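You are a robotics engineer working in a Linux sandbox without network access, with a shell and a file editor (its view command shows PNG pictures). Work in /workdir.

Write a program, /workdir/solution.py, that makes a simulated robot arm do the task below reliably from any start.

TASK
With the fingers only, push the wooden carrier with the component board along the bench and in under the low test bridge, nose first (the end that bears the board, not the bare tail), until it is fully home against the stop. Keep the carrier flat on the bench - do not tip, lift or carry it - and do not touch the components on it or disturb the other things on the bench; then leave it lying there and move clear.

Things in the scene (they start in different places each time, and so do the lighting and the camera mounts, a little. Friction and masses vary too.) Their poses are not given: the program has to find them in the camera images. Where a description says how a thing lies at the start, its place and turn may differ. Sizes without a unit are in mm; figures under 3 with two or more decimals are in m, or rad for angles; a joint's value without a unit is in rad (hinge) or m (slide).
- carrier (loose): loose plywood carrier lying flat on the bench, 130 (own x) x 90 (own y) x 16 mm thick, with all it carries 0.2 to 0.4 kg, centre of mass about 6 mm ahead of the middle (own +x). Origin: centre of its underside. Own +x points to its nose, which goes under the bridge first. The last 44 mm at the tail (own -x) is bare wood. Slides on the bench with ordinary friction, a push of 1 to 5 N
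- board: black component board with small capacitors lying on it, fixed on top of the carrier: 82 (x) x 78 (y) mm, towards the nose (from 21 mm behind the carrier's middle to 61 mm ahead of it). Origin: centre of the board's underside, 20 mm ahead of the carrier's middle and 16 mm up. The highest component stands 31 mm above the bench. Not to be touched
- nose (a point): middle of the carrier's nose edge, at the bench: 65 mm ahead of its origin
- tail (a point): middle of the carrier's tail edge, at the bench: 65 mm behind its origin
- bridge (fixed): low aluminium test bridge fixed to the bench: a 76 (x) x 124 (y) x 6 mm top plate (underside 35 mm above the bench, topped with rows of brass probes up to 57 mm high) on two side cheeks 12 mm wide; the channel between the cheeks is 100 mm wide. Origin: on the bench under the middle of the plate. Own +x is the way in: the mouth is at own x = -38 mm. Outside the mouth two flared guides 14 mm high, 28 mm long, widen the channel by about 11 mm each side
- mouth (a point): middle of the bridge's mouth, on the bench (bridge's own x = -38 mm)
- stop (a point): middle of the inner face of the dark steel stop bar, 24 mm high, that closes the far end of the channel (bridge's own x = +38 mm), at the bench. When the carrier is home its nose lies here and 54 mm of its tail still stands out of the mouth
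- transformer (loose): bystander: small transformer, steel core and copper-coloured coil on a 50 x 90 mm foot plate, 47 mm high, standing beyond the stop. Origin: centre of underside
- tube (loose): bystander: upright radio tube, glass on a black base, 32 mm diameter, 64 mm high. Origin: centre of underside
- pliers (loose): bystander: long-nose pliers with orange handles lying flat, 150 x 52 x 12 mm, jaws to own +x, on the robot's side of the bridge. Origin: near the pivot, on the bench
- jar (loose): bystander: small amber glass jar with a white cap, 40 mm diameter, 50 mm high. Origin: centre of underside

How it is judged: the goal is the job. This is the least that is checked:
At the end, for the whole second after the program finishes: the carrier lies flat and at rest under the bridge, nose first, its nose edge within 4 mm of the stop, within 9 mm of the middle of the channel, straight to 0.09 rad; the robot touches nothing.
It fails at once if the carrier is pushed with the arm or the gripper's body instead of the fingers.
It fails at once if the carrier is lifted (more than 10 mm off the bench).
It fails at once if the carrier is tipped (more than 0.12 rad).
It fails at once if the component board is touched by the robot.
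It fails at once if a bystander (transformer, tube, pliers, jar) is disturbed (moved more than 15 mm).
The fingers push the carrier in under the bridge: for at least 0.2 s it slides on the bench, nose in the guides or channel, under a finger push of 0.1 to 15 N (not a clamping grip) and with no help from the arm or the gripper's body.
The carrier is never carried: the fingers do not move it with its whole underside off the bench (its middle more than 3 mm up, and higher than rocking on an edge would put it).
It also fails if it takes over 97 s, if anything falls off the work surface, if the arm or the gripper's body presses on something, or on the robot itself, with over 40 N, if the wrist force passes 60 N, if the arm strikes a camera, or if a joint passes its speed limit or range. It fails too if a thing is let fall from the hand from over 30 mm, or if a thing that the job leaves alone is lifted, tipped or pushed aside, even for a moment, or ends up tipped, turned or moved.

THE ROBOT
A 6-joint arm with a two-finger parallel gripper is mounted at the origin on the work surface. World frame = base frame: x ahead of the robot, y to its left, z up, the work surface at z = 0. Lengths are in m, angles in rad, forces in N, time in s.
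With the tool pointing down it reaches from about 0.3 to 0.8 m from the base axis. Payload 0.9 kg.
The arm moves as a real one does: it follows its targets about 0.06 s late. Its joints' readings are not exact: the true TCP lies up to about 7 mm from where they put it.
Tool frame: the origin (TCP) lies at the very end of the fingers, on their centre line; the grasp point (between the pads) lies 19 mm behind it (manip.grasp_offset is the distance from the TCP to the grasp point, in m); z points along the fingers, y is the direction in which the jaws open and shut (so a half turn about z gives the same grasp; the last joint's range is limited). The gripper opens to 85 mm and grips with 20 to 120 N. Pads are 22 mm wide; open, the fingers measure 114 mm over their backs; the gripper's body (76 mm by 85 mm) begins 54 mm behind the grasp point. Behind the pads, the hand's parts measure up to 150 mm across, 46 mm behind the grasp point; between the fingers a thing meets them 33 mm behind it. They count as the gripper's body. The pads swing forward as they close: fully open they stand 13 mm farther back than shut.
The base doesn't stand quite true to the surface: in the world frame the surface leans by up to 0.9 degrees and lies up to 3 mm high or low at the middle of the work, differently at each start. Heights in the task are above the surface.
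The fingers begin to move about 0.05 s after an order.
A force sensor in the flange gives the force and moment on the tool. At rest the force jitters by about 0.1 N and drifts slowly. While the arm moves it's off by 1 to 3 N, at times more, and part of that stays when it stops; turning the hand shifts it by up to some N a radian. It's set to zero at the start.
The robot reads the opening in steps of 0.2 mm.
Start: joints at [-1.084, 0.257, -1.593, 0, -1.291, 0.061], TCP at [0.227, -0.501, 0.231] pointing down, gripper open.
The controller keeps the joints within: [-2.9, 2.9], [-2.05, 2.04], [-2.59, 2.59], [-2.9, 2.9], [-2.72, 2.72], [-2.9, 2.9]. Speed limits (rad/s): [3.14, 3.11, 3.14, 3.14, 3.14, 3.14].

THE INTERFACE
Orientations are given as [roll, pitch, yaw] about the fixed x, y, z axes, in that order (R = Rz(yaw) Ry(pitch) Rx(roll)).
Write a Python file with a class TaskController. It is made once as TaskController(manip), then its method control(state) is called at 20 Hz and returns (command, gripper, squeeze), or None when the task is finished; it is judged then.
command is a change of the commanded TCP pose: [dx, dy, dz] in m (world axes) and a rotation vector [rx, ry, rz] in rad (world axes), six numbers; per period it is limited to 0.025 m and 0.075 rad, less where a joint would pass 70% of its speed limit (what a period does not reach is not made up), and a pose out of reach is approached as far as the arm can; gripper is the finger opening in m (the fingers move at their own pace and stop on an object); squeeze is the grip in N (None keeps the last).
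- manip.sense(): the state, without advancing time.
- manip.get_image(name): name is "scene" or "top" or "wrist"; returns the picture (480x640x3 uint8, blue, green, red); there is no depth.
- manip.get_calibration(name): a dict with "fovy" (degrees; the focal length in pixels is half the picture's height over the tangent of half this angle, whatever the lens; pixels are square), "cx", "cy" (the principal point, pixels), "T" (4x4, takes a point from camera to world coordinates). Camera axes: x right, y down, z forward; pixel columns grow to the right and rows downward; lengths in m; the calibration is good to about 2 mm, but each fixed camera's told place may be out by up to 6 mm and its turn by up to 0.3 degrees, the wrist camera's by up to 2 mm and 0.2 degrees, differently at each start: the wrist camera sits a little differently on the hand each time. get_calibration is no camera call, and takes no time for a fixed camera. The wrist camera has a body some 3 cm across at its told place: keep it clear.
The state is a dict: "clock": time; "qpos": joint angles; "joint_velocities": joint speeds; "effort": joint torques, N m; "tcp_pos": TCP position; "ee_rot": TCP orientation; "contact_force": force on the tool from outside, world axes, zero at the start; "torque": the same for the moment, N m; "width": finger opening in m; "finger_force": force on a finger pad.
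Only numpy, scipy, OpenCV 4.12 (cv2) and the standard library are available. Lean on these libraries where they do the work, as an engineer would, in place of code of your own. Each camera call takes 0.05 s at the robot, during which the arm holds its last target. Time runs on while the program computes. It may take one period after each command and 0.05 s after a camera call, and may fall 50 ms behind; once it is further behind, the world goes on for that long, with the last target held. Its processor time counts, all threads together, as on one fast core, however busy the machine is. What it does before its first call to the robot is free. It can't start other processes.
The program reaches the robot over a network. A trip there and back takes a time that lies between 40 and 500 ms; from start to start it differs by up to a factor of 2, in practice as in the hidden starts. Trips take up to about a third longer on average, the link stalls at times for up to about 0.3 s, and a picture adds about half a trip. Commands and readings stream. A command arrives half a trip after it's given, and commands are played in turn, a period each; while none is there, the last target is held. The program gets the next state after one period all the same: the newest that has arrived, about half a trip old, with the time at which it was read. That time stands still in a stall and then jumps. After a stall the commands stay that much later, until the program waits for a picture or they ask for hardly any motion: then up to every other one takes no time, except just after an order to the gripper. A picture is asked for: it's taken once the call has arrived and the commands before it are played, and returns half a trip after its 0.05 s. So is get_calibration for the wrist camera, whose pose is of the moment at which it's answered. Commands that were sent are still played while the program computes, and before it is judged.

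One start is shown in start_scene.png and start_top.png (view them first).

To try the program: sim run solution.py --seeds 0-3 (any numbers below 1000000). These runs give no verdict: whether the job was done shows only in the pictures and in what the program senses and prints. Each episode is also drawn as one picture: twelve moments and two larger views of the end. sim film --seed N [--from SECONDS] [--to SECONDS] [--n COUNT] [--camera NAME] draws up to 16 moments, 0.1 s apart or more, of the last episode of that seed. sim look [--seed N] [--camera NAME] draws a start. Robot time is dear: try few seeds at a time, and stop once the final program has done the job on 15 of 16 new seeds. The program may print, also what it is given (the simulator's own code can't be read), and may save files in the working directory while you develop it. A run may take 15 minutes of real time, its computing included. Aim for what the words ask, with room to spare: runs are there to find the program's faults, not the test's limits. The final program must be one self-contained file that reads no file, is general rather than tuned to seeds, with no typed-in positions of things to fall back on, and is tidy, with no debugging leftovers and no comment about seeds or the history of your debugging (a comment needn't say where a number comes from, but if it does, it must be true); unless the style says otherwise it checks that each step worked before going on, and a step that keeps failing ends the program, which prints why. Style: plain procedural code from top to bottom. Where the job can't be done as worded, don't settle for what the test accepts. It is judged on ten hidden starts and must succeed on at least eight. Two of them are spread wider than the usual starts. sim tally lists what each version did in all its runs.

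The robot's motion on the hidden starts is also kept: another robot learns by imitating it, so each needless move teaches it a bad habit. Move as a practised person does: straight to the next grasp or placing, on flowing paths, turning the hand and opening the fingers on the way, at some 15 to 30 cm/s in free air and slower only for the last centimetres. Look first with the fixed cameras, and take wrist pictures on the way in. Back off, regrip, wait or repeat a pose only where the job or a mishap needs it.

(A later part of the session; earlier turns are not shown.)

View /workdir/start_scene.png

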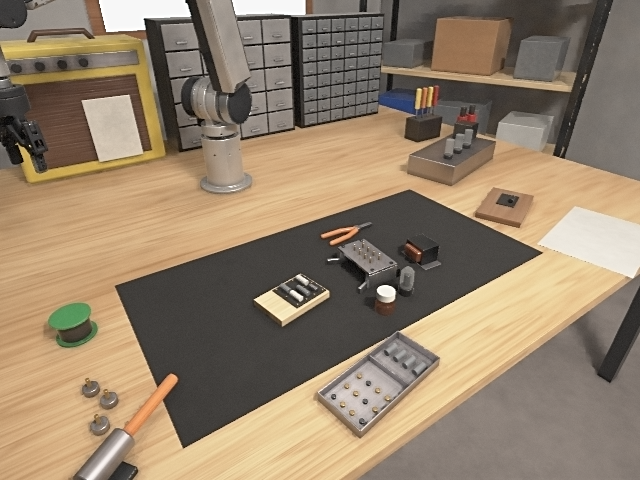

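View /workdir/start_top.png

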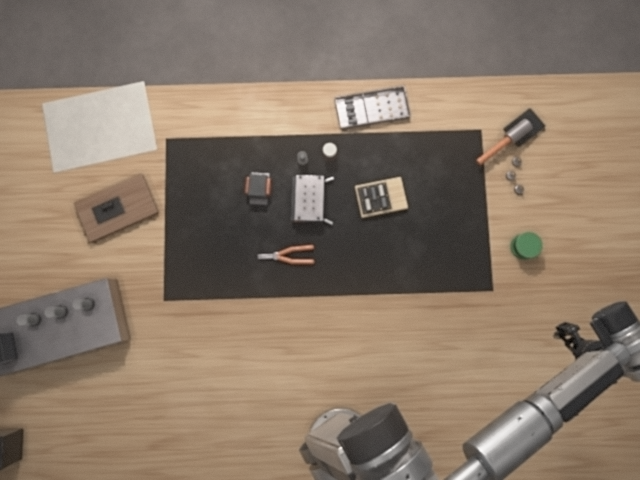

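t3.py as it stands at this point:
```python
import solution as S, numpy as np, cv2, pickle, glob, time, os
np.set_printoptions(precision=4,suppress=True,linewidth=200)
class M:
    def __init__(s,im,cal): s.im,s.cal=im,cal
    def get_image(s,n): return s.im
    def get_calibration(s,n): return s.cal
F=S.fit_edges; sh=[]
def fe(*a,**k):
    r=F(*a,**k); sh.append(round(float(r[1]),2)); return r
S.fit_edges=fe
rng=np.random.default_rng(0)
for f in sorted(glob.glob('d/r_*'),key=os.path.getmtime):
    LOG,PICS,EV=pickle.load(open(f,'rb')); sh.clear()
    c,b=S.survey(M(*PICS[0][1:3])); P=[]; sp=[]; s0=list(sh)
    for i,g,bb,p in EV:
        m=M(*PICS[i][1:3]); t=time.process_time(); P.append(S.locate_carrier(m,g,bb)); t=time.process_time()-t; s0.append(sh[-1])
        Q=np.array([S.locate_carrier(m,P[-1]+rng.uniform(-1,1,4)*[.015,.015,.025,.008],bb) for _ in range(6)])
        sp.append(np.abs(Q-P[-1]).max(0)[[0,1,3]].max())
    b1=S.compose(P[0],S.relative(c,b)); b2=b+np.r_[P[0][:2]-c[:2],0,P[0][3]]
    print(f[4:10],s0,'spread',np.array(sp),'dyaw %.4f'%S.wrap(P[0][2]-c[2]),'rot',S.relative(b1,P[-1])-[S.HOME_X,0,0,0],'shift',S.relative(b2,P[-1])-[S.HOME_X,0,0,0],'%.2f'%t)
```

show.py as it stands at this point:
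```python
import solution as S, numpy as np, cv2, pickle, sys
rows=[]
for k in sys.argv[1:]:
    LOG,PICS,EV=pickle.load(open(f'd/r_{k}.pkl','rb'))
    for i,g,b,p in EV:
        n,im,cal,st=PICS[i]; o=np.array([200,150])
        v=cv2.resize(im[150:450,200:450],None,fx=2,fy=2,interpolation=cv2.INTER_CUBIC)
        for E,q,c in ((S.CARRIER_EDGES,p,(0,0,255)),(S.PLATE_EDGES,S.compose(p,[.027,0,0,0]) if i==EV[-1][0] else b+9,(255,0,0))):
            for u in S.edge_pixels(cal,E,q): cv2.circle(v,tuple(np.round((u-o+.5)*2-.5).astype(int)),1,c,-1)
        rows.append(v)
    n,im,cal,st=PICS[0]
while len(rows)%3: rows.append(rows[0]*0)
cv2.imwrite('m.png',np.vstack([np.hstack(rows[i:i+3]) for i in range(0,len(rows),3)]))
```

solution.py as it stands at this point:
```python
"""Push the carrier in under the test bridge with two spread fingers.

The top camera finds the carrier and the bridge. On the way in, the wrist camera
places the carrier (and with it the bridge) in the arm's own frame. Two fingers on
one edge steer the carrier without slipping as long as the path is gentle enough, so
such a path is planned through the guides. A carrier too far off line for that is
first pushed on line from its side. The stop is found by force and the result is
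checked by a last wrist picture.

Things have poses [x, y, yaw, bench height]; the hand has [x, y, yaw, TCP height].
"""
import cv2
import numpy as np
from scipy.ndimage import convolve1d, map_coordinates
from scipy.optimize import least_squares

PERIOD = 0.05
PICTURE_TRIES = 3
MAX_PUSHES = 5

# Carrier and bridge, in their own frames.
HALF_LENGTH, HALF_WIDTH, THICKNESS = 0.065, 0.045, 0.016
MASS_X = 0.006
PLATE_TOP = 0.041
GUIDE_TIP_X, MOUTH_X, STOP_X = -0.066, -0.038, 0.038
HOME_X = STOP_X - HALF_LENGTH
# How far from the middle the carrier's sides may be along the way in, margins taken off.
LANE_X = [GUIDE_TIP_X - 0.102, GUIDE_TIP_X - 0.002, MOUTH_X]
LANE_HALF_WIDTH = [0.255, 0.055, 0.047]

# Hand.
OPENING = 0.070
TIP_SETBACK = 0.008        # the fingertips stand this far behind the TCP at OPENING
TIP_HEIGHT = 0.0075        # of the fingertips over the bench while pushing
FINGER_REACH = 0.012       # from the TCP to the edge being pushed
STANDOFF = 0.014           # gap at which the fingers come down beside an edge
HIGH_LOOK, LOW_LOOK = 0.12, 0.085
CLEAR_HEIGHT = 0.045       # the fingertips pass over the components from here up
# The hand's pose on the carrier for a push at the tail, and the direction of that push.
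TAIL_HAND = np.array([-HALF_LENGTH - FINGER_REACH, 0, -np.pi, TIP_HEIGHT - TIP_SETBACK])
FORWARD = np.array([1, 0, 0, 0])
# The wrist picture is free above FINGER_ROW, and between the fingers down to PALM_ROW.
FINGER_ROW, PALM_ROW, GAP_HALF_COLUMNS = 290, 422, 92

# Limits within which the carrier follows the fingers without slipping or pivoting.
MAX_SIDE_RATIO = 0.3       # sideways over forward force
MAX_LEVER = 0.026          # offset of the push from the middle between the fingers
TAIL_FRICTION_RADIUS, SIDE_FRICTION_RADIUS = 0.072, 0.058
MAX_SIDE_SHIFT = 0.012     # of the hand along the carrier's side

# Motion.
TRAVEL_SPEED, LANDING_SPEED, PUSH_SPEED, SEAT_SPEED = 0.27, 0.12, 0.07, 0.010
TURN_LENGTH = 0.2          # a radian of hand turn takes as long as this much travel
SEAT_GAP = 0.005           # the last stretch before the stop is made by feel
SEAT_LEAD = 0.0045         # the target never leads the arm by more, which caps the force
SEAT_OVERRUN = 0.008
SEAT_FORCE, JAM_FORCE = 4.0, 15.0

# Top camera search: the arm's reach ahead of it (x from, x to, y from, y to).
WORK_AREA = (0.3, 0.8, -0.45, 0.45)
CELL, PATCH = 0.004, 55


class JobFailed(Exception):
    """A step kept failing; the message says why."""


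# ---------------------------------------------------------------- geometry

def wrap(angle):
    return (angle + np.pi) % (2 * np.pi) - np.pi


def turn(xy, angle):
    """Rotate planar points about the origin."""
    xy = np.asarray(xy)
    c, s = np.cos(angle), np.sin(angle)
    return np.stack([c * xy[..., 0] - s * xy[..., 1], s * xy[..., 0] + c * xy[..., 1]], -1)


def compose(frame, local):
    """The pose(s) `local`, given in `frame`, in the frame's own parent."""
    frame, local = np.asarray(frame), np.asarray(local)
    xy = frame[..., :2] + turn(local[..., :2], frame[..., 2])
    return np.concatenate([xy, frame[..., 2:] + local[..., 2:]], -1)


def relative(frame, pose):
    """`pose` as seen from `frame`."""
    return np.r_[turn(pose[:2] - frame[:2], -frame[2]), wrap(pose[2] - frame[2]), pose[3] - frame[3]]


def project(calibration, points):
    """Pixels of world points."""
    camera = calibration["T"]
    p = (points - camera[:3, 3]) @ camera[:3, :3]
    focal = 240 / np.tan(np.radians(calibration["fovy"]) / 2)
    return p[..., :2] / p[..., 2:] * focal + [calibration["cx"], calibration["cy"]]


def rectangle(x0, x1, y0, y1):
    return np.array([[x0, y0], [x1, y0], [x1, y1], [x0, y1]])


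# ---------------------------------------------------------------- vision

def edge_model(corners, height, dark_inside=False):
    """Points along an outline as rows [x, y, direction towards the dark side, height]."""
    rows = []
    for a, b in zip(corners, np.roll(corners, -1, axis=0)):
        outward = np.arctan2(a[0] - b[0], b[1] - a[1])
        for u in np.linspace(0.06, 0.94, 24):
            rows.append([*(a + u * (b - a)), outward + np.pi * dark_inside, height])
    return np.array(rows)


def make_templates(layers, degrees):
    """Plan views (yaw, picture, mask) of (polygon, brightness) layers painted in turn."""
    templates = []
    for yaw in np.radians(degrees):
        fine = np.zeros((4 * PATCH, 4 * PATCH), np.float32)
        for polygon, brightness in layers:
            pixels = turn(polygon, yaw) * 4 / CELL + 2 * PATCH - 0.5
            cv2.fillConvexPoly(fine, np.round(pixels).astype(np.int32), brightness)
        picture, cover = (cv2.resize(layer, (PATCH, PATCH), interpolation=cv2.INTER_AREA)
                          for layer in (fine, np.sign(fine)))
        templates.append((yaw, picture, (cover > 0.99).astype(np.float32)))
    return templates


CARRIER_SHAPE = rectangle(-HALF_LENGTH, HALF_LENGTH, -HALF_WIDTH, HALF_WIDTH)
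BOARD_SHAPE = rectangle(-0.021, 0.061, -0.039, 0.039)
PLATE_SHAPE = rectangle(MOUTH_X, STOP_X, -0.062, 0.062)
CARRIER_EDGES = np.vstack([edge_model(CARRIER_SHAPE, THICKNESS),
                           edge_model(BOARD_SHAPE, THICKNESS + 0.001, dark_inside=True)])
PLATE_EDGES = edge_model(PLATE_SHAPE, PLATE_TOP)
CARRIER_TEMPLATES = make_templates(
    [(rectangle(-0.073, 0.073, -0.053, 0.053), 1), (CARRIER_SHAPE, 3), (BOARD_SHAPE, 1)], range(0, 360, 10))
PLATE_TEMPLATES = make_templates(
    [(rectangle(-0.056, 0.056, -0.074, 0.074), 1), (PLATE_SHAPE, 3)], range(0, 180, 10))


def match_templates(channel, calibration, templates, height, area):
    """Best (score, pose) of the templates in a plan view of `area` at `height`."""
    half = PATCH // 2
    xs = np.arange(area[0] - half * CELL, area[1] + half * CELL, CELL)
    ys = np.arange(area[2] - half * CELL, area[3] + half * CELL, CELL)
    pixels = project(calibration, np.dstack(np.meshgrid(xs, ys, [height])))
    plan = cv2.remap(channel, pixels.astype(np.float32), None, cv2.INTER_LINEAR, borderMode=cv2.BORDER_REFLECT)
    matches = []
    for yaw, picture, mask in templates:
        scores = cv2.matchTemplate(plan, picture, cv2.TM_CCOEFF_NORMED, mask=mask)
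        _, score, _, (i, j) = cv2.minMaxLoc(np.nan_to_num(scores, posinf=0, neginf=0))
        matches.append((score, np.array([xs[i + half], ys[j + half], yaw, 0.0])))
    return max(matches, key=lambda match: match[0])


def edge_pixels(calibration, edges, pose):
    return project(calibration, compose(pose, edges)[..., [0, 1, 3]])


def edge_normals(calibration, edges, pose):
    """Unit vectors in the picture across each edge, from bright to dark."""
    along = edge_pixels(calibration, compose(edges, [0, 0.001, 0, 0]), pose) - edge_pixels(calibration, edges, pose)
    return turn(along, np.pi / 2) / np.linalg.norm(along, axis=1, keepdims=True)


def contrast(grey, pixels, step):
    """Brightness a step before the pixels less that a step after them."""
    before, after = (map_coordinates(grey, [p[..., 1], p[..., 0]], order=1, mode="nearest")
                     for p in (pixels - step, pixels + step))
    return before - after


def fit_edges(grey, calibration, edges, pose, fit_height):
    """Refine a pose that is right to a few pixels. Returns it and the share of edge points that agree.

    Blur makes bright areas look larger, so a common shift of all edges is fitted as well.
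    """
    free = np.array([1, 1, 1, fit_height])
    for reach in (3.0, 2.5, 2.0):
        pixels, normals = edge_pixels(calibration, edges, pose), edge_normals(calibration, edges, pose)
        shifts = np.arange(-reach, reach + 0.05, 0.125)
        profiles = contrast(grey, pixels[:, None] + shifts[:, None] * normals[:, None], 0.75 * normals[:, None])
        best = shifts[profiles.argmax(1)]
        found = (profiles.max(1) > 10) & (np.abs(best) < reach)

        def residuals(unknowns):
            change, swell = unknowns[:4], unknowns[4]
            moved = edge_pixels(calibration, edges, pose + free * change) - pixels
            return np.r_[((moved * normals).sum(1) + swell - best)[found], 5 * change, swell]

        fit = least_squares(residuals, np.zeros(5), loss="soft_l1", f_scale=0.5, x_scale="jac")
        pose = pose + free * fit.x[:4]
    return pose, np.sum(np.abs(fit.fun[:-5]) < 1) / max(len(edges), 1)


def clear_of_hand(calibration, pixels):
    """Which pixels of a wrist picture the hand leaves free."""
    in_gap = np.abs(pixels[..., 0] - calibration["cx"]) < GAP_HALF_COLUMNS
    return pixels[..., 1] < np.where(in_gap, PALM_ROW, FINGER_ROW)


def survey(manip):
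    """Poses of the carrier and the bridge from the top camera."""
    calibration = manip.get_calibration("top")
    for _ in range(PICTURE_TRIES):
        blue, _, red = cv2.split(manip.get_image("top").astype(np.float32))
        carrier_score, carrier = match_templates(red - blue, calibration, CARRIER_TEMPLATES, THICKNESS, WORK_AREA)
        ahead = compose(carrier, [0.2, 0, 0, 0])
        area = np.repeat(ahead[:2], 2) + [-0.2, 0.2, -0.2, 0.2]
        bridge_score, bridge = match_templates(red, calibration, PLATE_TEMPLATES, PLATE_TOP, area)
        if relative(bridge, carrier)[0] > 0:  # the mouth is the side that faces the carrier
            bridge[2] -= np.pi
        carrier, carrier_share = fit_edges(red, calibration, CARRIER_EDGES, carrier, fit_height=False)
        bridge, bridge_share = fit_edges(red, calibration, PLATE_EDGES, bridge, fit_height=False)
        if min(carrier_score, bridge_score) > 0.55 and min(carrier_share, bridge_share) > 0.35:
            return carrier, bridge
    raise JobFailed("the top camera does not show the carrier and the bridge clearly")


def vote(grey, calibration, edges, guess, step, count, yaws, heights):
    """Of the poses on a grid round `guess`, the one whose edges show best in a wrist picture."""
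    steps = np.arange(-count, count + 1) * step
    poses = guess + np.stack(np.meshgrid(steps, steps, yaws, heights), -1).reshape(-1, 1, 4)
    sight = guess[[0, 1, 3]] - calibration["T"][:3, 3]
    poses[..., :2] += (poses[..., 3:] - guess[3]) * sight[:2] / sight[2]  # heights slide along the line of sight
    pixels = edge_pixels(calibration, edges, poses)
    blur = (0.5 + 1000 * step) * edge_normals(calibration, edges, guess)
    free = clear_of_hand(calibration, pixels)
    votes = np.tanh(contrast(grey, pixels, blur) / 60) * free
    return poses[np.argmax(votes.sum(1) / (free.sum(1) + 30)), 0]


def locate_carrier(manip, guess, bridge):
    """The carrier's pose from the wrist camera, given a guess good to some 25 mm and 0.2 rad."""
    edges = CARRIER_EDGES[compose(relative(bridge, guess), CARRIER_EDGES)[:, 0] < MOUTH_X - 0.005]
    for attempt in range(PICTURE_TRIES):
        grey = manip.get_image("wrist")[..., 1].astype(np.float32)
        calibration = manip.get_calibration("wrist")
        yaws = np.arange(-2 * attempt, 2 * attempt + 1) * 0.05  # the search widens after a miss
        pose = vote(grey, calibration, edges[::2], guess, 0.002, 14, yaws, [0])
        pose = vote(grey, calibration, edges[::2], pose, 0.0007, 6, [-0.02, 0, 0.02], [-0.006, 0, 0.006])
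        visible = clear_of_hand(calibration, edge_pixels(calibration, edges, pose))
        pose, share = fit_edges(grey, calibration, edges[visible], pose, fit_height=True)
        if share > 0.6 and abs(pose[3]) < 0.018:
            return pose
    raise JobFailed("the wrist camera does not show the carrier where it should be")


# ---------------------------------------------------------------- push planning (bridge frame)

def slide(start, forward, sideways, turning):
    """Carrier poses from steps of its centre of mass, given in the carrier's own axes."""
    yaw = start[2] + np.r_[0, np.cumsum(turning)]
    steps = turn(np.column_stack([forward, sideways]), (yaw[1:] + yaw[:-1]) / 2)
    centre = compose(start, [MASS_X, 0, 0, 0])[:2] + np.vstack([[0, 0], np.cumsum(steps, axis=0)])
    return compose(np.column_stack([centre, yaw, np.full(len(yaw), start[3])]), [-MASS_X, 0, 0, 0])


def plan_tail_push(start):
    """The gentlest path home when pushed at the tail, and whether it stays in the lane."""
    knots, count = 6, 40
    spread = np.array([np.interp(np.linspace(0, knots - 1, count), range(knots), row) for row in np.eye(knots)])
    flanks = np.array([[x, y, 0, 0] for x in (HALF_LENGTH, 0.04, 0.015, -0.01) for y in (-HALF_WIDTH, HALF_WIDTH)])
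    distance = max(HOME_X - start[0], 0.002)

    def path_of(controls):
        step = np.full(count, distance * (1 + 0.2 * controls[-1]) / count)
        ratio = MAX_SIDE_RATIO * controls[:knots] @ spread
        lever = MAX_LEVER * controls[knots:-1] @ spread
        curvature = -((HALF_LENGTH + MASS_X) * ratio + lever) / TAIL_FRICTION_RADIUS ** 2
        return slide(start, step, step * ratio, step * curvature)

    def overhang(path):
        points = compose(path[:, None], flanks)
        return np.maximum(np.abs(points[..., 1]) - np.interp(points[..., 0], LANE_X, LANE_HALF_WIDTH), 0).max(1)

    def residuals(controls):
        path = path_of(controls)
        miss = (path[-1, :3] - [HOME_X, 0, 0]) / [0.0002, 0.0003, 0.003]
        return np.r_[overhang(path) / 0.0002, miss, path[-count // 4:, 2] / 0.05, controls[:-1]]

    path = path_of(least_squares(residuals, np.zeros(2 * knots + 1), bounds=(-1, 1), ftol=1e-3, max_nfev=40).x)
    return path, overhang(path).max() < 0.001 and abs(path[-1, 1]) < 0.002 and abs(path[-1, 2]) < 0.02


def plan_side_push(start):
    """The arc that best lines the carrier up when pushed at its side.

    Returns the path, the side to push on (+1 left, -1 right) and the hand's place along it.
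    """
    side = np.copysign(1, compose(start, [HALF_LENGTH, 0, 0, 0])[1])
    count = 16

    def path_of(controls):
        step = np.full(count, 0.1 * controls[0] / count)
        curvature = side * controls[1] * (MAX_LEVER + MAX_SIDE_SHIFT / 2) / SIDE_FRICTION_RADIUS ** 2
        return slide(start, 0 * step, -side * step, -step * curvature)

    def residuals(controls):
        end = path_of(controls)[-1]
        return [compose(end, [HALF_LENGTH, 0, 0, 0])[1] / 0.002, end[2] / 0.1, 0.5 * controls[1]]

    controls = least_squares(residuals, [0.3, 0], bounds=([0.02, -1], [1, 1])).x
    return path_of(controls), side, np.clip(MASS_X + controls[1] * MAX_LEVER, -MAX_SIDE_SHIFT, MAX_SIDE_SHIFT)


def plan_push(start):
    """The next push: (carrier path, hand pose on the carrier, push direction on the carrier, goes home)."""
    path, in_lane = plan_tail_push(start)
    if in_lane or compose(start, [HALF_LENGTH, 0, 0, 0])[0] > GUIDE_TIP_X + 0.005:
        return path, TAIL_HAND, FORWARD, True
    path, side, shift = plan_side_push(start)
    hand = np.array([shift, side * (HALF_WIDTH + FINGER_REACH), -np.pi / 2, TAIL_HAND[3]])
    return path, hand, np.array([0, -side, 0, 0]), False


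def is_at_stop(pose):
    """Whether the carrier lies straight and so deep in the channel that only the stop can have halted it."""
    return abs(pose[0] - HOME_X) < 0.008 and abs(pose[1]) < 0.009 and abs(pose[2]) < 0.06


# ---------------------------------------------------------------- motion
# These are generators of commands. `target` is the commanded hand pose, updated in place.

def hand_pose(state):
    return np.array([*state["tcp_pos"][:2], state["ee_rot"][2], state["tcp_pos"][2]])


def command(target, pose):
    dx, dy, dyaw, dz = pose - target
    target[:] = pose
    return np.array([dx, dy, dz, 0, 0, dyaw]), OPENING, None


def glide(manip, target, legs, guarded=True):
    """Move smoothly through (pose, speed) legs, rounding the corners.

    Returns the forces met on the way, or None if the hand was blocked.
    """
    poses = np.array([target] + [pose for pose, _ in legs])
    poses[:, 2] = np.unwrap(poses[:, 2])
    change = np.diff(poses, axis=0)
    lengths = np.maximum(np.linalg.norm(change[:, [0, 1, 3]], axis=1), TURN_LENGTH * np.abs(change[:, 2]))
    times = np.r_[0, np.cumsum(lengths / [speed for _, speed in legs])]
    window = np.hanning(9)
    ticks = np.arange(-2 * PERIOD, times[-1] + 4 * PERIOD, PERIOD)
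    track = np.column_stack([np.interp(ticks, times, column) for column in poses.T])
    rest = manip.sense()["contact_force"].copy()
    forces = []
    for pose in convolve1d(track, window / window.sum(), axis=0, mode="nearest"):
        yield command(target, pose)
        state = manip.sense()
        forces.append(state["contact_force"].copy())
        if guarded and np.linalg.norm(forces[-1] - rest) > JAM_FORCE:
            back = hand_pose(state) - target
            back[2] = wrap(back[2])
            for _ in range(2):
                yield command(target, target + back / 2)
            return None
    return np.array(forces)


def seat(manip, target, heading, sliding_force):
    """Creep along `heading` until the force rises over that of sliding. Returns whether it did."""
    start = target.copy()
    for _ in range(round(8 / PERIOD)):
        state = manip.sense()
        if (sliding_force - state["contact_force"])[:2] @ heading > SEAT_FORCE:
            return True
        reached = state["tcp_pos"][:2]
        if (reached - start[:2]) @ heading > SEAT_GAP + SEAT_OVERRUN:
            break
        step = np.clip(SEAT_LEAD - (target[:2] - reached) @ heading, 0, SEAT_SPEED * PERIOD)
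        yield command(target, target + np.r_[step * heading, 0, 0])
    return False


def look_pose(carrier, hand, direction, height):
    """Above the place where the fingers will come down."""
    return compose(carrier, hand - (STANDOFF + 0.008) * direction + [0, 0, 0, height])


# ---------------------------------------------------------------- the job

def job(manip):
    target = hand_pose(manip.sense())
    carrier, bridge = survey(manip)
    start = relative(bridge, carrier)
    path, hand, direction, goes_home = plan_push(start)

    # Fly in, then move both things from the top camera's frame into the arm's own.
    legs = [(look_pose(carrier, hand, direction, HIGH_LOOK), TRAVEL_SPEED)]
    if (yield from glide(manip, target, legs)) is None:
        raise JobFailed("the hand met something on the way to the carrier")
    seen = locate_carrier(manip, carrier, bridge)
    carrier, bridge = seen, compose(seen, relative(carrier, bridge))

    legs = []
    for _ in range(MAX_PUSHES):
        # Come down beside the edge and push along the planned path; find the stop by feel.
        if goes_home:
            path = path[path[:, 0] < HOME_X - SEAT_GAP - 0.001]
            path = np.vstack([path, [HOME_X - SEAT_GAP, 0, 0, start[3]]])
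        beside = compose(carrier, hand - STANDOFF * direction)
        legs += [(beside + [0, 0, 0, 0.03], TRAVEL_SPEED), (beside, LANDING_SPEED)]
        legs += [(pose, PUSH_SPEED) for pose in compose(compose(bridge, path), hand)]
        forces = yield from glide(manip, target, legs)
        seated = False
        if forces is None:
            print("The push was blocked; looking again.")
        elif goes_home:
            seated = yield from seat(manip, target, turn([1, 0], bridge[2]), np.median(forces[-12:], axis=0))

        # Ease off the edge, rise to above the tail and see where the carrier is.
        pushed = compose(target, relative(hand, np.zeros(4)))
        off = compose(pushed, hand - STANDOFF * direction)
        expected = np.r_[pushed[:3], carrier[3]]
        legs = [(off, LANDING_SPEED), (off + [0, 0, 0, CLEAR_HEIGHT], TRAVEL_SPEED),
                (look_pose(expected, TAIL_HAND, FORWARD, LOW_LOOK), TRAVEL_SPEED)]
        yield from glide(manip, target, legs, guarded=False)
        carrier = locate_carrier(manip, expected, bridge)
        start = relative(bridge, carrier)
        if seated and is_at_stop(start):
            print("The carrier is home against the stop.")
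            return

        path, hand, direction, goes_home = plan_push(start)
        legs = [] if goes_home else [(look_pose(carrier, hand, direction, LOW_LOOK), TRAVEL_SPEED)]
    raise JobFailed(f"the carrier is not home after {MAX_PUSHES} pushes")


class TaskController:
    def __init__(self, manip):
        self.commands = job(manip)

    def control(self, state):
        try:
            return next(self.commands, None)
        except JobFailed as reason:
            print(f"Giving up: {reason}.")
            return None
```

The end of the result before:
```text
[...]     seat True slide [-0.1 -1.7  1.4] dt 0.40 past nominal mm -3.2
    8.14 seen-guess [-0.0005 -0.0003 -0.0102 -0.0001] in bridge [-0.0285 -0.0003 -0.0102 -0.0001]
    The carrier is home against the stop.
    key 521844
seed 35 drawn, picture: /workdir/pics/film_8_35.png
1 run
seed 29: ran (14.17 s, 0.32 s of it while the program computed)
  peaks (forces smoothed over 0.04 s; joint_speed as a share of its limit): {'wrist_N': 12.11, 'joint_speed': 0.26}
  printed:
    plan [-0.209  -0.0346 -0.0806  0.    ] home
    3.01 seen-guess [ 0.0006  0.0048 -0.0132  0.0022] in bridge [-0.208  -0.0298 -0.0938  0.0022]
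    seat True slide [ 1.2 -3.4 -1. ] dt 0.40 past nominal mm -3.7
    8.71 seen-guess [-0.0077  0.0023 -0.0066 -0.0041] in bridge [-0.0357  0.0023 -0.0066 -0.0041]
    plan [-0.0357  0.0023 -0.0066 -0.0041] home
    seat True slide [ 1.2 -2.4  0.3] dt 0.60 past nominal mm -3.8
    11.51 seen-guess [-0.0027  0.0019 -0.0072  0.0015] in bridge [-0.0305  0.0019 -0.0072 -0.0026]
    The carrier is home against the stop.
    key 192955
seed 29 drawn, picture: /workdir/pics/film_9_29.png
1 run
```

```bash
cd /workdir; cat > show2.py <<'E'
import solution as S, numpy as np, cv2, pickle, sys
np.set_printoptions(precision=4,suppress=True,linewidth=200)
rows=[]
for k in sys.argv[1:]:
    LOG,PICS,EV=pickle.load(open(f'd/r_{k}.pkl','rb')); row=[]
    for i,g,b,p in (EV[0],EV[1] if k=='192955' else EV[-1]):
        n,im,cal,st=PICS[i]; o=np.array([200,230])
        v=cv2.resize(im[230:450,200:450],None,fx=2,fy=2,interpolation=cv2.INTER_CUBIC)
        for u in S.edge_pixels(cal,S.CARRIER_EDGES,p): cv2.circle(v,tuple(np.round((u-o+.5)*2-.5).astype(int)),1,(0,0,255),-1)
        row.append(v)
    n,im,cal,st=PICS[-1]; o=np.array([200,60]); gr=im[...,1].astype(np.float32)
    br=S.vote(gr,cal,S.PLATE_EDGES,b,.001,10,[0],[0]); br,q=S.fit_edges(gr,cal,S.PLATE_EDGES,br,True)
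    E=S.CARRIER_EDGES[S.CARRIER_EDGES[:,0]<-.02]
    c=S.vote(gr,cal,E,p,.001,10,[0],[0]); c,q2=S.fit_edges(gr,cal,E,c,True)
    print(k,'true bridge in assumed',S.relative(b,br),'carrier in true bridge',S.relative(br,c),'carrier vs last look',S.relative(p,c),q,q2)
    v=cv2.resize(im[60:280,200:450],None,fx=2,fy=2,interpolation=cv2.INTER_CUBIC)
    for u in np.vstack([S.edge_pixels(cal,S.PLATE_EDGES,br),S.edge_pixels(cal,E,c)]): cv2.circle(v,tuple(np.round((u-o+.5)*2-.5).astype(int)),1,(0,0,255),-1)
    rows.append(np.hstack(row+[v]))
cv2.imwrite('m.png',np.vstack(rows[:4]))
E
python3 show2.py 667767 192955 195226 563019 521844; python3 t3.py
python3 - <<'E'
import pickle,numpy as np
np.set_printoptions(precision=4,suppress=True,linewidth=200)
for k,a,b in (('667767',9,12.2),('192955',4,8.3)):
  LOG,PICS,EV=pickle.load(open(f'/workdir/d/r_{k}.pkl','rb'))
  for st,r in LOG[::2]:
    if a<st['clock']<b: print('%.2f'%st['clock'],st['tcp_pos'],'%.3f'%st['ee_rot'][2],st['contact_force'].round(1),st['torque'].round(2),None if r is None else (np.linalg.norm(r[0][:3])*20).round(3))
E
```

View /workdir/m.png

```text
667767 true bridge in assumed [-0.001   0.0004 -0.0037 -0.0046] carrier in true bridge [-0.0269 -0.0021  0.0044  0.0007] carrier vs last look [ 0.0061  0.0006  0.0079 -0.0008] 0.9895833333333334 1.0
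192955 true bridge in assumed [0.0007 0.001  0.0012 0.0003] carrier in true bridge [-0.0302  0.002   0.0036 -0.0057] carrier vs last look [ 0.0061  0.0007  0.0114 -0.0013] 0.6458333333333334 1.0
195226 true bridge in assumed [-0.0047  0.0022  0.0079 -0.0005] carrier in true bridge [-0.027  -0.0043  0.0032  0.0012] carrier vs last look [-0.0001  0.0014  0.0195 -0.0002] 0.96875 1.0
563019 true bridge in assumed [ 0.0014  0.0033 -0.0119 -0.0012] carrier in true bridge [-0.0262 -0.0037  0.0036 -0.    ] carrier vs last look [0.0013 0.0022 0.0037 0.0005] 1.0 1.0
521844 true bridge in assumed [-0.0027  0.0009 -0.0022  0.0014] carrier in true bridge [-0.0263 -0.0007  0.003  -0.0012] carrier vs last look [-0.0005  0.0005  0.0109  0.0003] 0.9583333333333334 1.0
327128 [0.99, 1.0, 0.97, 0.97, 1.0] spread [0.     0.0001 0.0007] dyaw -0.0018 rot [ 0.0017 -0.0018 -0.0141  0.0019] shift [ 0.0016 -0.0021 -0.0159  0.0019] 0.02
679902 [1.0, 1.0, 0.98, 0.98] spread [0.    0.001] dyaw -0.0104 rot [-0.003   0.0062  0.0085  0.0011] shift [-0.0031  0.0045 -0.002   0.0011] 0.02
195226 [1.0, 1.0, 0.98, 1.0] spread [0.0001 0.0011] dyaw -0.0161 rot [-0.0045 -0.0037 -0.0084  0.0009] shift [-0.0051 -0.0066 -0.0245  0.0009] 0.02
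667767 [1.0, 1.0, 0.79, 0.76, 0.62] spread [0.0002 0.0063 0.0061] dyaw -0.0047 rot [-0.007  -0.0022 -0.0072 -0.0031] shift [-0.0069 -0.003  -0.0119 -0.0031] 0.02
563019 [0.98, 0.99, 0.99, 1.0, 1.0] spread [0.0007 0.     0.0013] dyaw 0.0041 rot [ 0.0008 -0.0023 -0.0119 -0.0018] shift [ 0.0007 -0.0016 -0.0078 -0.0018] 0.02
521844 [1.0, 1.0, 0.97, 0.99] spread [0.     0.0009] dyaw -0.0058 rot [-0.0015 -0.0003 -0.0102 -0.0001] shift [-0.0013 -0.0013 -0.0159 -0.0001] 0.02
192955 [1.0, 0.99, 0.97, 0.93, 1.0] spread [0.     0.0055 0.0012] dyaw -0.0132 rot [-0.0035  0.0019 -0.0072 -0.0026] shift [-0.0031 -0.0005 -0.0204 -0.0026] 0.02
9.06 [ 0.5649 -0.0002 -0.0004] -1.737 [-0.8  0.7  0.1] [-0.19 -0.05  0.01] 0.07
9.16 [ 0.5665  0.0066 -0.0004] -1.732 [-0.4 -0.6 -0.7] [-0.15 -0.01 -0.  ] 0.07
9.26 [ 0.568   0.0134 -0.0003] -1.728 [-0.7 -0.6 -0.7] [-0.12 -0.01 -0.03] 0.07
9.36 [ 0.5694  0.0203 -0.0003] -1.724 [-1.2 -0.3 -0.9] [-0.13 -0.02 -0.01] 0.07
9.46 [ 0.5708  0.0271 -0.0003] -1.721 [-0.8 -0.7 -0.3] [-0.11 -0.02 -0.03] 0.07
9.56 [ 0.5721  0.034  -0.0003] -1.717 [-0.4 -0.  -0.3] [-0.16 -0.02  0.  ] 0.07
9.66 [ 0.5733  0.0409 -0.0003] -1.715 [-0.5 -0.1 -0.5] [-0.15 -0.02 -0.  ] 0.07
9.76 [ 0.5745  0.0478 -0.0003] -1.712 [-0.9 -0.7 -0.5] [-0.13 -0.04 -0.02] 0.07
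9.86 [ 0.5757  0.0547 -0.0003] -1.710 [-1.1 -0.6 -0.1] [-0.14 -0.01 -0.02] 0.07
9.96 [ 0.5767  0.0616 -0.0003] -1.709 [-0.9  0.6 -0.6] [-0.18 -0.02  0.02] 0.07
10.06 [ 0.5778  0.0685 -0.0003] -1.707 [-0.2 -1.  -0.9] [-0.12  0.03 -0.01] 0.07
10.16 [ 0.5788  0.0755 -0.0003] -1.706 [-0.4  0.2 -0.9] [-0.14  0.02  0.  ] 0.07
10.26 [ 0.5797  0.0824 -0.0003] -1.706 [-0.6  0.4 -1.2] [-0.15  0.01  0.02] 0.07
10.36 [ 0.5806  0.0893 -0.0003] -1.705 [-1.2 -0.2 -0.3] [-0.15 -0.04 -0.  ] 0.07
10.46 [ 0.5815  0.0963 -0.0003] -1.705 [-0.9  0.2 -0.6] [-0.15 -0.01 -0.  ] 0.07
10.56 [ 0.5824  0.1032 -0.0003] -1.705 [-0.8 -0.4  0.2] [-0.14 -0.04 -0.02] 0.061
10.66 [ 0.5833  0.1102 -0.0003] -1.705 [-0.7 -0.  -0.3] [-0.14  0.01  0.  ] 0.031
10.76 [ 0.5841  0.1166 -0.0003] -1.705 [-0.9 -0.9  0.1] [-0.12 -0.04 -0.03] 0.005
10.86 [ 0.5845  0.1205 -0.0004] -1.704 [-0.9 -0.5  0. ] [-0.09 -0.02 -0.04] 0.01
10.96 [ 0.5846  0.1214 -0.0004] -1.704 [-1.6 -0.8 -0.1] [-0.05 -0.05 -0.03] 0.01
11.06 [ 0.5846  0.1214 -0.0003] -1.705 [-1.4 -1.  -0.5] [-0.11  0.   -0.  ] 0.01
11.16 [ 0.5849  0.1222 -0.0002] -1.706 [-1.4 -1.4 -0.6] [-0.11 -0.02 -0.04] 0.01
11.26 [ 0.5851  0.1233 -0.0002] -1.706 [-1.2 -1.5 -0.4] [-0.11 -0.02 -0.04] 0.01
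11.36 [ 0.5852  0.1244 -0.0002] -1.705 [-1.6 -1.1 -0.2] [-0.14 -0.04 -0.04] 0.01
11.46 [ 0.5853  0.1254 -0.0002] -1.705 [-1.3 -1.   0.5] [-0.15 -0.04 -0.03] 0.01
11.56 [ 0.5852  0.126  -0.0003] -1.706 [-1.2 -4.7  2.2] [-0.9  -0.03 -0.1 ] 0.004
11.66 [ 0.5852  0.1261 -0.0003] -1.706 [-1.8 -7.1  2.8] [-1.42  0.08 -0.1 ] 0.043
11.76 [ 0.5852  0.1261 -0.0003] -1.705 [-2.  -7.4  3.2] [-1.45  0.09 -0.11] 0.104
11.86 [ 0.5853  0.1256 -0.0003] -1.702 [-0.6  1.1 -0.2] [ 0.02 -0.05 -0.  ] 0.209
11.96 [0.5845 0.1208 0.0037] -1.700 [-0.2  1.3 -1.8] [-0.04  0.01  0.04] 0.262
12.06 [0.5825 0.1153 0.0211] -1.702 [-0.6  0.  -0.6] [-0.03 -0.04 -0.  ] 0.208
12.16 [0.5809 0.1122 0.0465] -1.703 [-0.1  1.2  0. ] [-0.06  0.03  0.04] 0.083
4.01 [ 0.5767 -0.1908  0.0028] -1.759 [ 1.3 -3.9 -0.6] [0.02 0.04 0.03] 0.058
4.11 [ 0.5786 -0.1842  0.0024] -1.751 [ 1.3 -3.3  0.6] [0.02 0.01 0.02] 0.059
4.21 [ 0.5809 -0.1786  0.002 ] -1.728 [ 0.6 -4.5  2. ] [-0.28  0.18  0.03] 0.06
4.31 [ 0.5855 -0.1746  0.002 ] -1.695 [ 0.7 -3.4  2. ] [-0.22  0.15  0.03] 0.061
4.41 [ 0.5902 -0.1707  0.0019] -1.660 [ 0.2 -3.4  0.3] [-0.22  0.12  0.02] 0.062
4.51 [ 0.5944 -0.1664  0.0018] -1.625 [ 0.8 -2.9 -0.1] [-0.18  0.07  0.02] 0.064
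4.61 [ 0.5982 -0.1615  0.0018] -1.590 [ 1.  -3.1 -1.1] [-0.15  0.03  0.01] 0.066
4.71 [ 0.6019 -0.1564  0.0019] -1.555 [ 1.1 -3.9 -1.2] [-0.15  0.02  0.01] 0.068
4.81 [ 0.6054 -0.1509  0.0021] -1.520 [ 0.4 -2.5 -0.1] [-0.17  0.   -0.  ] 0.069
4.91 [ 0.6084 -0.145   0.0022] -1.485 [ 1.  -2.9 -0.3] [-0.15  0.   -0.  ] 0.069
5.01 [ 0.6108 -0.1386  0.0022] -1.452 [ 0.7 -2.5 -0.6] [-0.16 -0.02 -0.01] 0.069
5.11 [ 0.6124 -0.1319  0.0022] -1.423 [ 0.3 -2.3 -1.5] [-0.14 -0.   -0.01] 0.069
5.21 [ 0.6137 -0.125   0.0021] -1.401 [ 1.9 -1.8  0.2] [-0.19 -0.07 -0.  ] 0.07
5.31 [ 0.6124 -0.1182  0.0012] -1.387 [ 1.  -3.   1.7] [-0.3  -0.17 -0.04] 0.07
5.41 [ 0.6097 -0.1114  0.001 ] -1.379 [ 1.5 -1.9 -0.4] [-0.17 -0.11 -0.03] 0.07
5.51 [ 0.6061 -0.1049  0.0012] -1.380 [ 1.8 -1.9 -1.3] [-0.14 -0.02 -0.  ] 0.07
5.61 [ 0.6027 -0.0989  0.0016] -1.390 [ 1.6 -2.6 -1.6] [-0.14 -0.01  0.01] 0.07
5.71 [ 0.599  -0.0932  0.002 ] -1.406 [ 0.9 -1.6 -0.5] [-0.15 -0.02 -0.  ] 0.07
5.81 [ 0.5948 -0.0877  0.0022] -1.428 [ 1.8 -1.7 -0.8] [-0.16 -0.03  0.  ] 0.07
5.91 [ 0.5903 -0.0823  0.0022] -1.455 [ 1.9 -1.4 -0.2] [-0.16 -0.02  0.03] 0.07
6.01 [ 0.5857 -0.0771  0.0022] -1.486 [ 1.1 -2.8 -1. ] [-0.16 -0.01  0.  ] 0.07
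6.11 [ 0.5811 -0.0718  0.0022] -1.520 [ 1.2 -2.8 -0.9] [-0.16  0.    0.02] 0.07
6.21 [ 0.5768 -0.0664  0.0023] -1.553 [ 1.7 -3.2 -0.7] [-0.14  0.01  0.02] 0.07
6.31 [ 0.5731 -0.0605  0.0023] -1.585 [ 1.2 -3.  -0.9] [-0.15  0.02  0.01] 0.07
6.41 [ 0.57   -0.0543  0.0023] -1.612 [ 1.2 -3.4 -1. ] [-0.15  0.02  0.  ] 0.07
6.50 [ 0.5679 -0.0483  0.0023] -1.634 [ 0.5 -3.6 -0.5] [-0.15  0.03  0.01] 0.07
6.61 [ 0.5663 -0.0409  0.0023] -1.654 [ 0.8 -3.  -1.5] [-0.14  0.05  0.02] 0.07
6.71 [ 0.5658 -0.0339  0.0023] -1.667 [ 1.3 -3.4 -0.6] [-0.16  0.05  0.01] 0.07
6.81 [ 0.5658 -0.0268  0.0023] -1.676 [ 1.5 -3.1 -1.1] [-0.14  0.05  0.03] 0.068
6.91 [ 0.5661 -0.0198  0.0023] -1.682 [ 1.1 -3.2 -1.3] [-0.14  0.02  0.  ] 0.045
7.01 [ 0.5663 -0.0129  0.0023] -1.683 [ 1.3 -3.4 -0.9] [-0.14  0.03  0.01] 0.013
7.11 [ 0.5664 -0.0066  0.0023] -1.681 [ 0.4 -3.3 -1. ] [-0.13  0.05  0.01] 0.0
7.21 [ 0.5679 -0.0029  0.0032] -1.677 [ 0.5 -3.8 -0.8] [-0.08  0.08  0.04] 0.01
7.31 [ 0.5692 -0.0022  0.0037] -1.676 [ 0.2 -3.2  0.1] [-0.06  0.13  0.03] 0.01
7.41 [ 0.5692 -0.0022  0.0034] -1.677 [ 0.4 -4.3  1.6] [-0.28  0.16  0.08] 0.01
7.51 [ 0.5692 -0.0016  0.0031] -1.678 [-0.2 -5.1  2.6] [-0.32  0.22  0.06] 0.01
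7.61 [ 0.5693 -0.0011  0.003 ] -1.677 [-0.2 -9.   4.4] [-1.05  0.24  0.08] 0.019
7.71 [ 0.5695 -0.0009  0.003 ] -1.677 [ -0.4 -12.3   4.7] [-1.61  0.21  0.1 ] 0.069
7.81 [ 0.5696 -0.0009  0.003 ] -1.676 [ -0.2 -12.3   4.7] [-1.67  0.21  0.11] 0.155
7.91 [ 0.5696 -0.0016  0.003 ] -1.674 [ 0.7 -2.1  0.6] [ 0.06 -0.04  0.01] 0.249
8.01 [ 0.5671 -0.0061  0.0058] -1.673 [ 1.5 -1.6 -1.6] [0.01 0.02 0.01] 0.249
8.11 [ 0.5646 -0.0114  0.0221] -1.675 [ 1.4 -2.1 -1.4] [-0.    0.04  0.01] 0.148
8.21 [ 0.5654 -0.014   0.0488] -1.675 [ 1.5 -3.1  0.3] [0.03 0.02 0.03] 0.033
```

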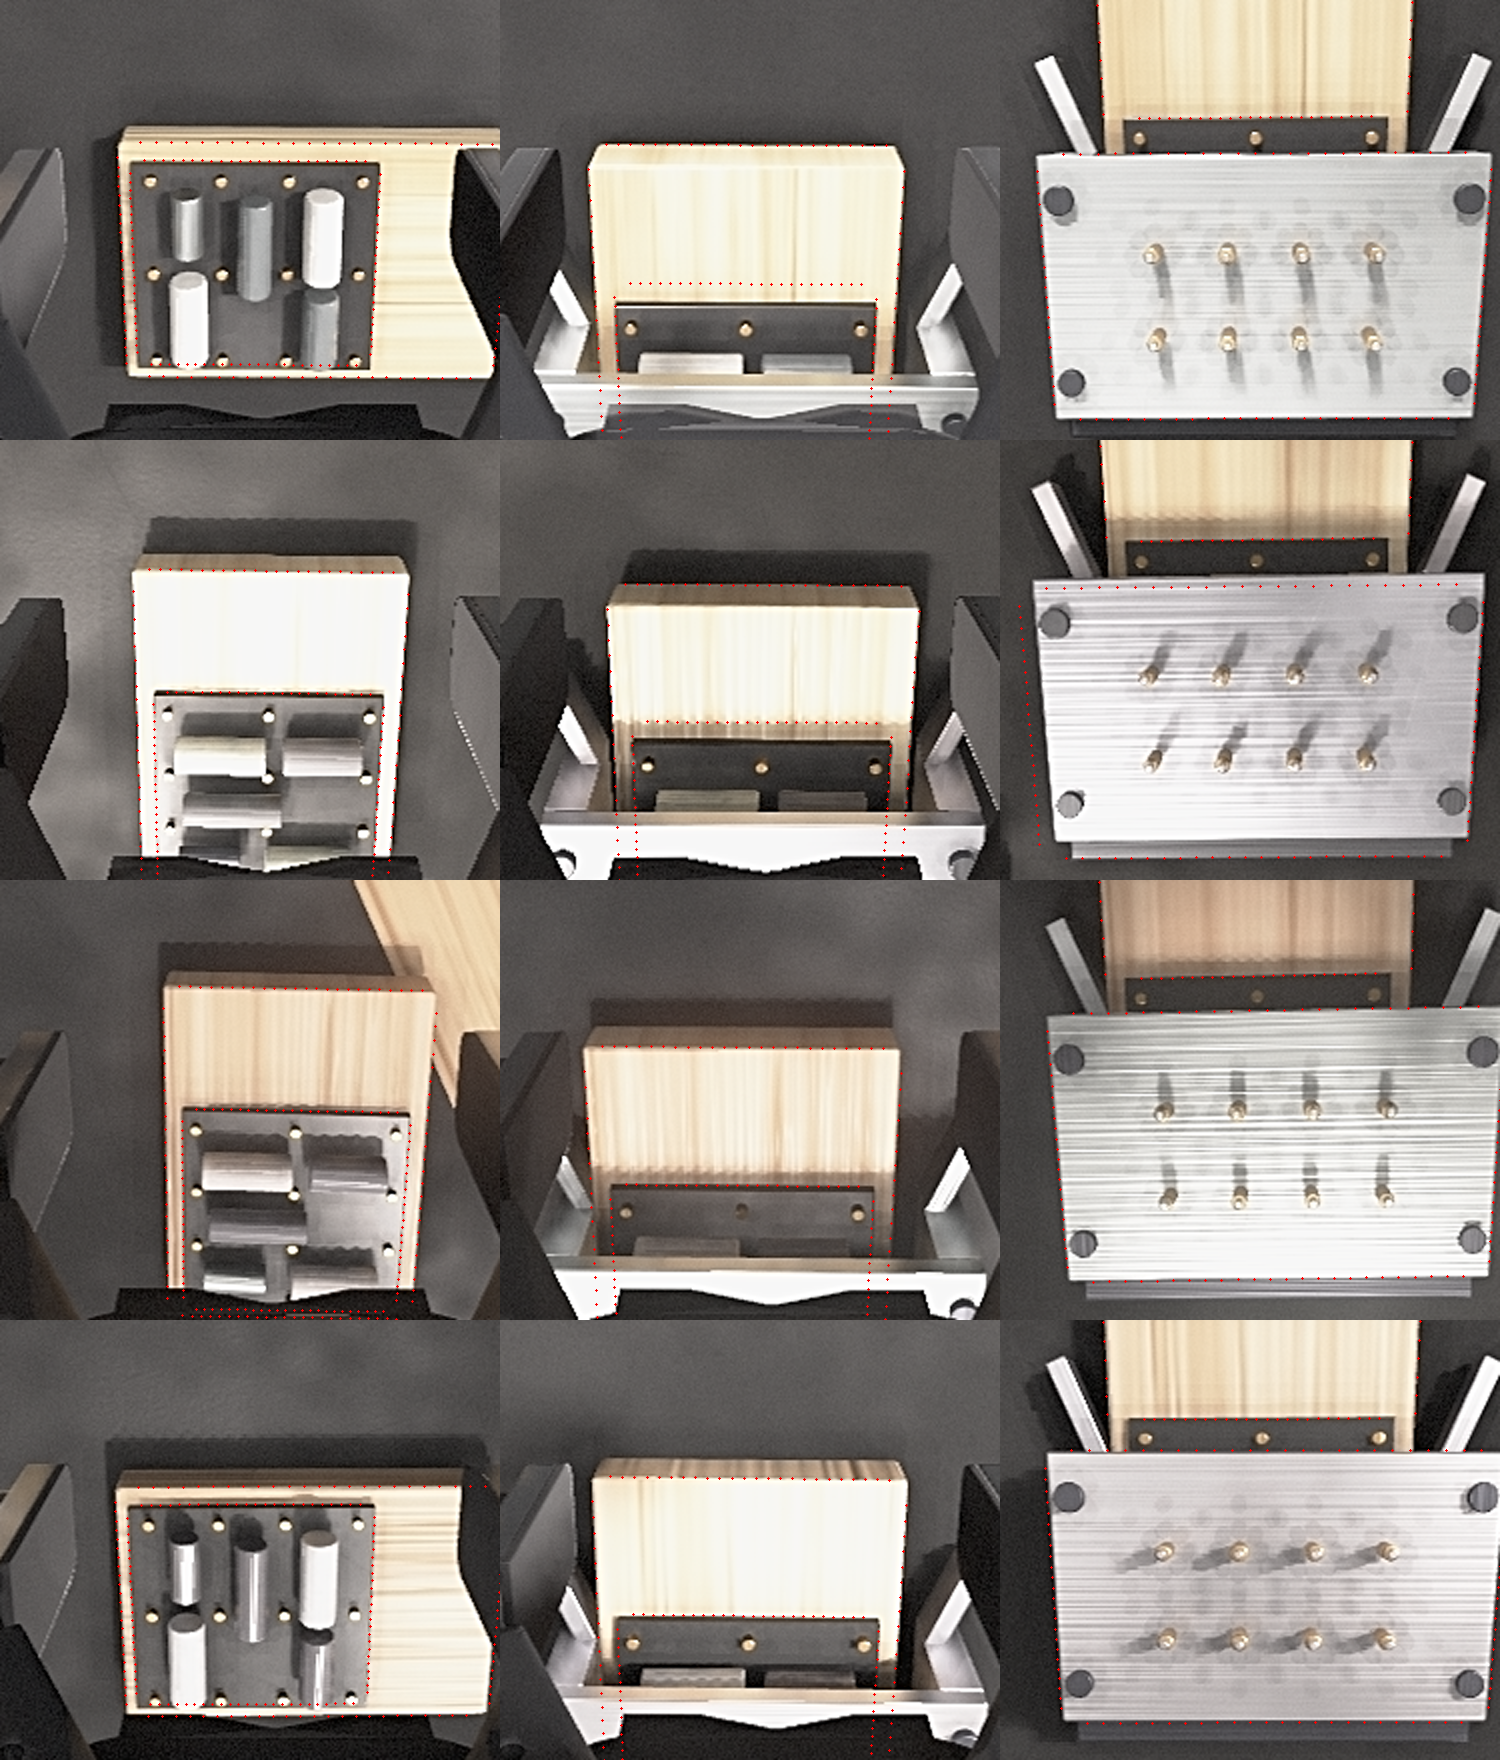

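```bash
cd /workdir; python3 - <<'E'
s=open('solution.py').read()
s=s.replace('''CARRIER_EDGES = np.vstack([edge_model(CARRIER_SHAPE, THICKNESS),
                           edge_model(BOARD_SHAPE, THICKNESS + 0.001, dark_inside=True)])''','''CARRIER_TOP, CARRIER_FOOT = edge_model(CARRIER_SHAPE, THICKNESS), edge_model(CARRIER_SHAPE, 0)
CARRIER_EDGES = np.vstack([CARRIER_TOP, edge_model(BOARD_SHAPE, THICKNESS + 0.001, dark_inside=True)])''')
s=s.replace('''def vote(''','''def wrist_edges(calibration, carrier, bridge):
    """The carrier's edges outside the bridge, with the foot of any side that faces the camera."""
    drop = edge_pixels(calibration, CARRIER_FOOT, carrier) - edge_pixels(calibration, CARRIER_TOP, carrier)
    side_shows = (drop * edge_normals(calibration, CARRIER_TOP, carrier)).sum(1) > 4
    edges = np.vstack([CARRIER_EDGES, CARRIER_FOOT[side_shows]])
    return edges[compose(relative(bridge, carrier), edges)[:, 0] < MOUTH_X - 0.005]


def vote(''')
s=s.replace('''    edges = CARRIER_EDGES[compose(relative(bridge, guess), CARRIER_EDGES)[:, 0] < MOUTH_X - 0.005]
''','').replace('''        yaws = np.arange(-2''','''        edges = wrist_edges(calibration, guess, bridge)
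        yaws = np.arange(-2''').replace("share > 0.6 and","share > 0.5 and")
s=s.replace('''    seen = locate_carrier(manip, carrier, bridge)
    carrier, bridge = seen, compose(seen, relative(carrier, bridge))
''','''    shift = (locate_carrier(manip, carrier, bridge) - carrier) * [1, 1, 0, 1]
    carrier, bridge = carrier + shift, bridge + shift
''').replace("then move both things","then shift both things")
s=s.replace("SEAT_GAP = 0.005 ","SEAT_GAP = 0.007 ").replace("abs(pose[0] - HOME_X) < 0.008","abs(pose[0] - HOME_X) < 0.009")
open('solution.py','w').write(s)
E
sed -i 's/range(6)/range(20)/' t3.py; python3 t3.py
```

```text
Traceback (most recent call last):
  File "/workdir/t3.py", line 17, in <module>
    Q=np.array([S.locate_carrier(m,P[-1]+rng.uniform(-1,1,4)*[.015,.015,.025,.008],bb) for _ in range(20)])
                ~~~~~~~~~~~~~~~~^^^^^^^^^^^^^^^^^^^^^^^^^^^^^^^^^^^^^^^^^^^^^^^^^^^^^^
  File "/workdir/solution.py", line 256, in locate_carrier
    raise JobFailed("the wrist camera does not show the carrier where it should be")
solution.JobFailed: the wrist camera does not show the carrier where it should be
```

```bash
cd /workdir; python3 - <<'E'
s=open('solution.py').read()
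s=s.replace('''    return edges[compose(relative(bridge, carrier), edges)[:, 0] < MOUTH_X - 0.005]
''','''    depth = min(relative(bridge, carrier)[0], HOME_X)
    return edges[depth + edges[:, 0] < MOUTH_X]
''')
open('solution.py','w').write(s)
E
python3 t3.py
```

```text
327128 [0.99, 1.0, 0.97, 0.97, 0.95] spread [0.     0.0085 0.0003] dyaw -0.0018 rot [ 0.0017 -0.0017 -0.0114  0.0022] shift [ 0.0017 -0.002  -0.0131  0.0022] 0.03
679902 [1.0, 1.0, 0.95, 0.98] spread [0.   0.01] dyaw -0.0102 rot [-0.0035  0.0062  0.009   0.0021] shift [-0.0036  0.0046 -0.0012  0.0021] 0.03
195226 [1.0, 1.0, 0.95, 0.99] spread [0.0142 0.0059] dyaw -0.0158 rot [-0.0047 -0.0036 -0.0075  0.0013] shift [-0.0053 -0.0064 -0.0233  0.0013] 0.03
667767 [1.0, 1.0, 0.76, 0.79, 0.81] spread [0.0001 0.0001 0.0075] dyaw -0.0039 rot [-0.0012 -0.0029 -0.0093 -0.002 ] shift [-0.0012 -0.0036 -0.0132 -0.002 ] 0.03
Traceback (most recent call last):
  File "/workdir/t3.py", line 17, in <module>
    Q=np.array([S.locate_carrier(m,P[-1]+rng.uniform(-1,1,4)*[.015,.015,.025,.008],bb) for _ in range(20)])
                ~~~~~~~~~~~~~~~~^^^^^^^^^^^^^^^^^^^^^^^^^^^^^^^^^^^^^^^^^^^^^^^^^^^^^^
  File "/workdir/solution.py", line 257, in locate_carrier
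    raise JobFailed("the wrist camera does not show the carrier where it should be")
solution.JobFailed: the wrist camera does not show the carrier where it should be
```

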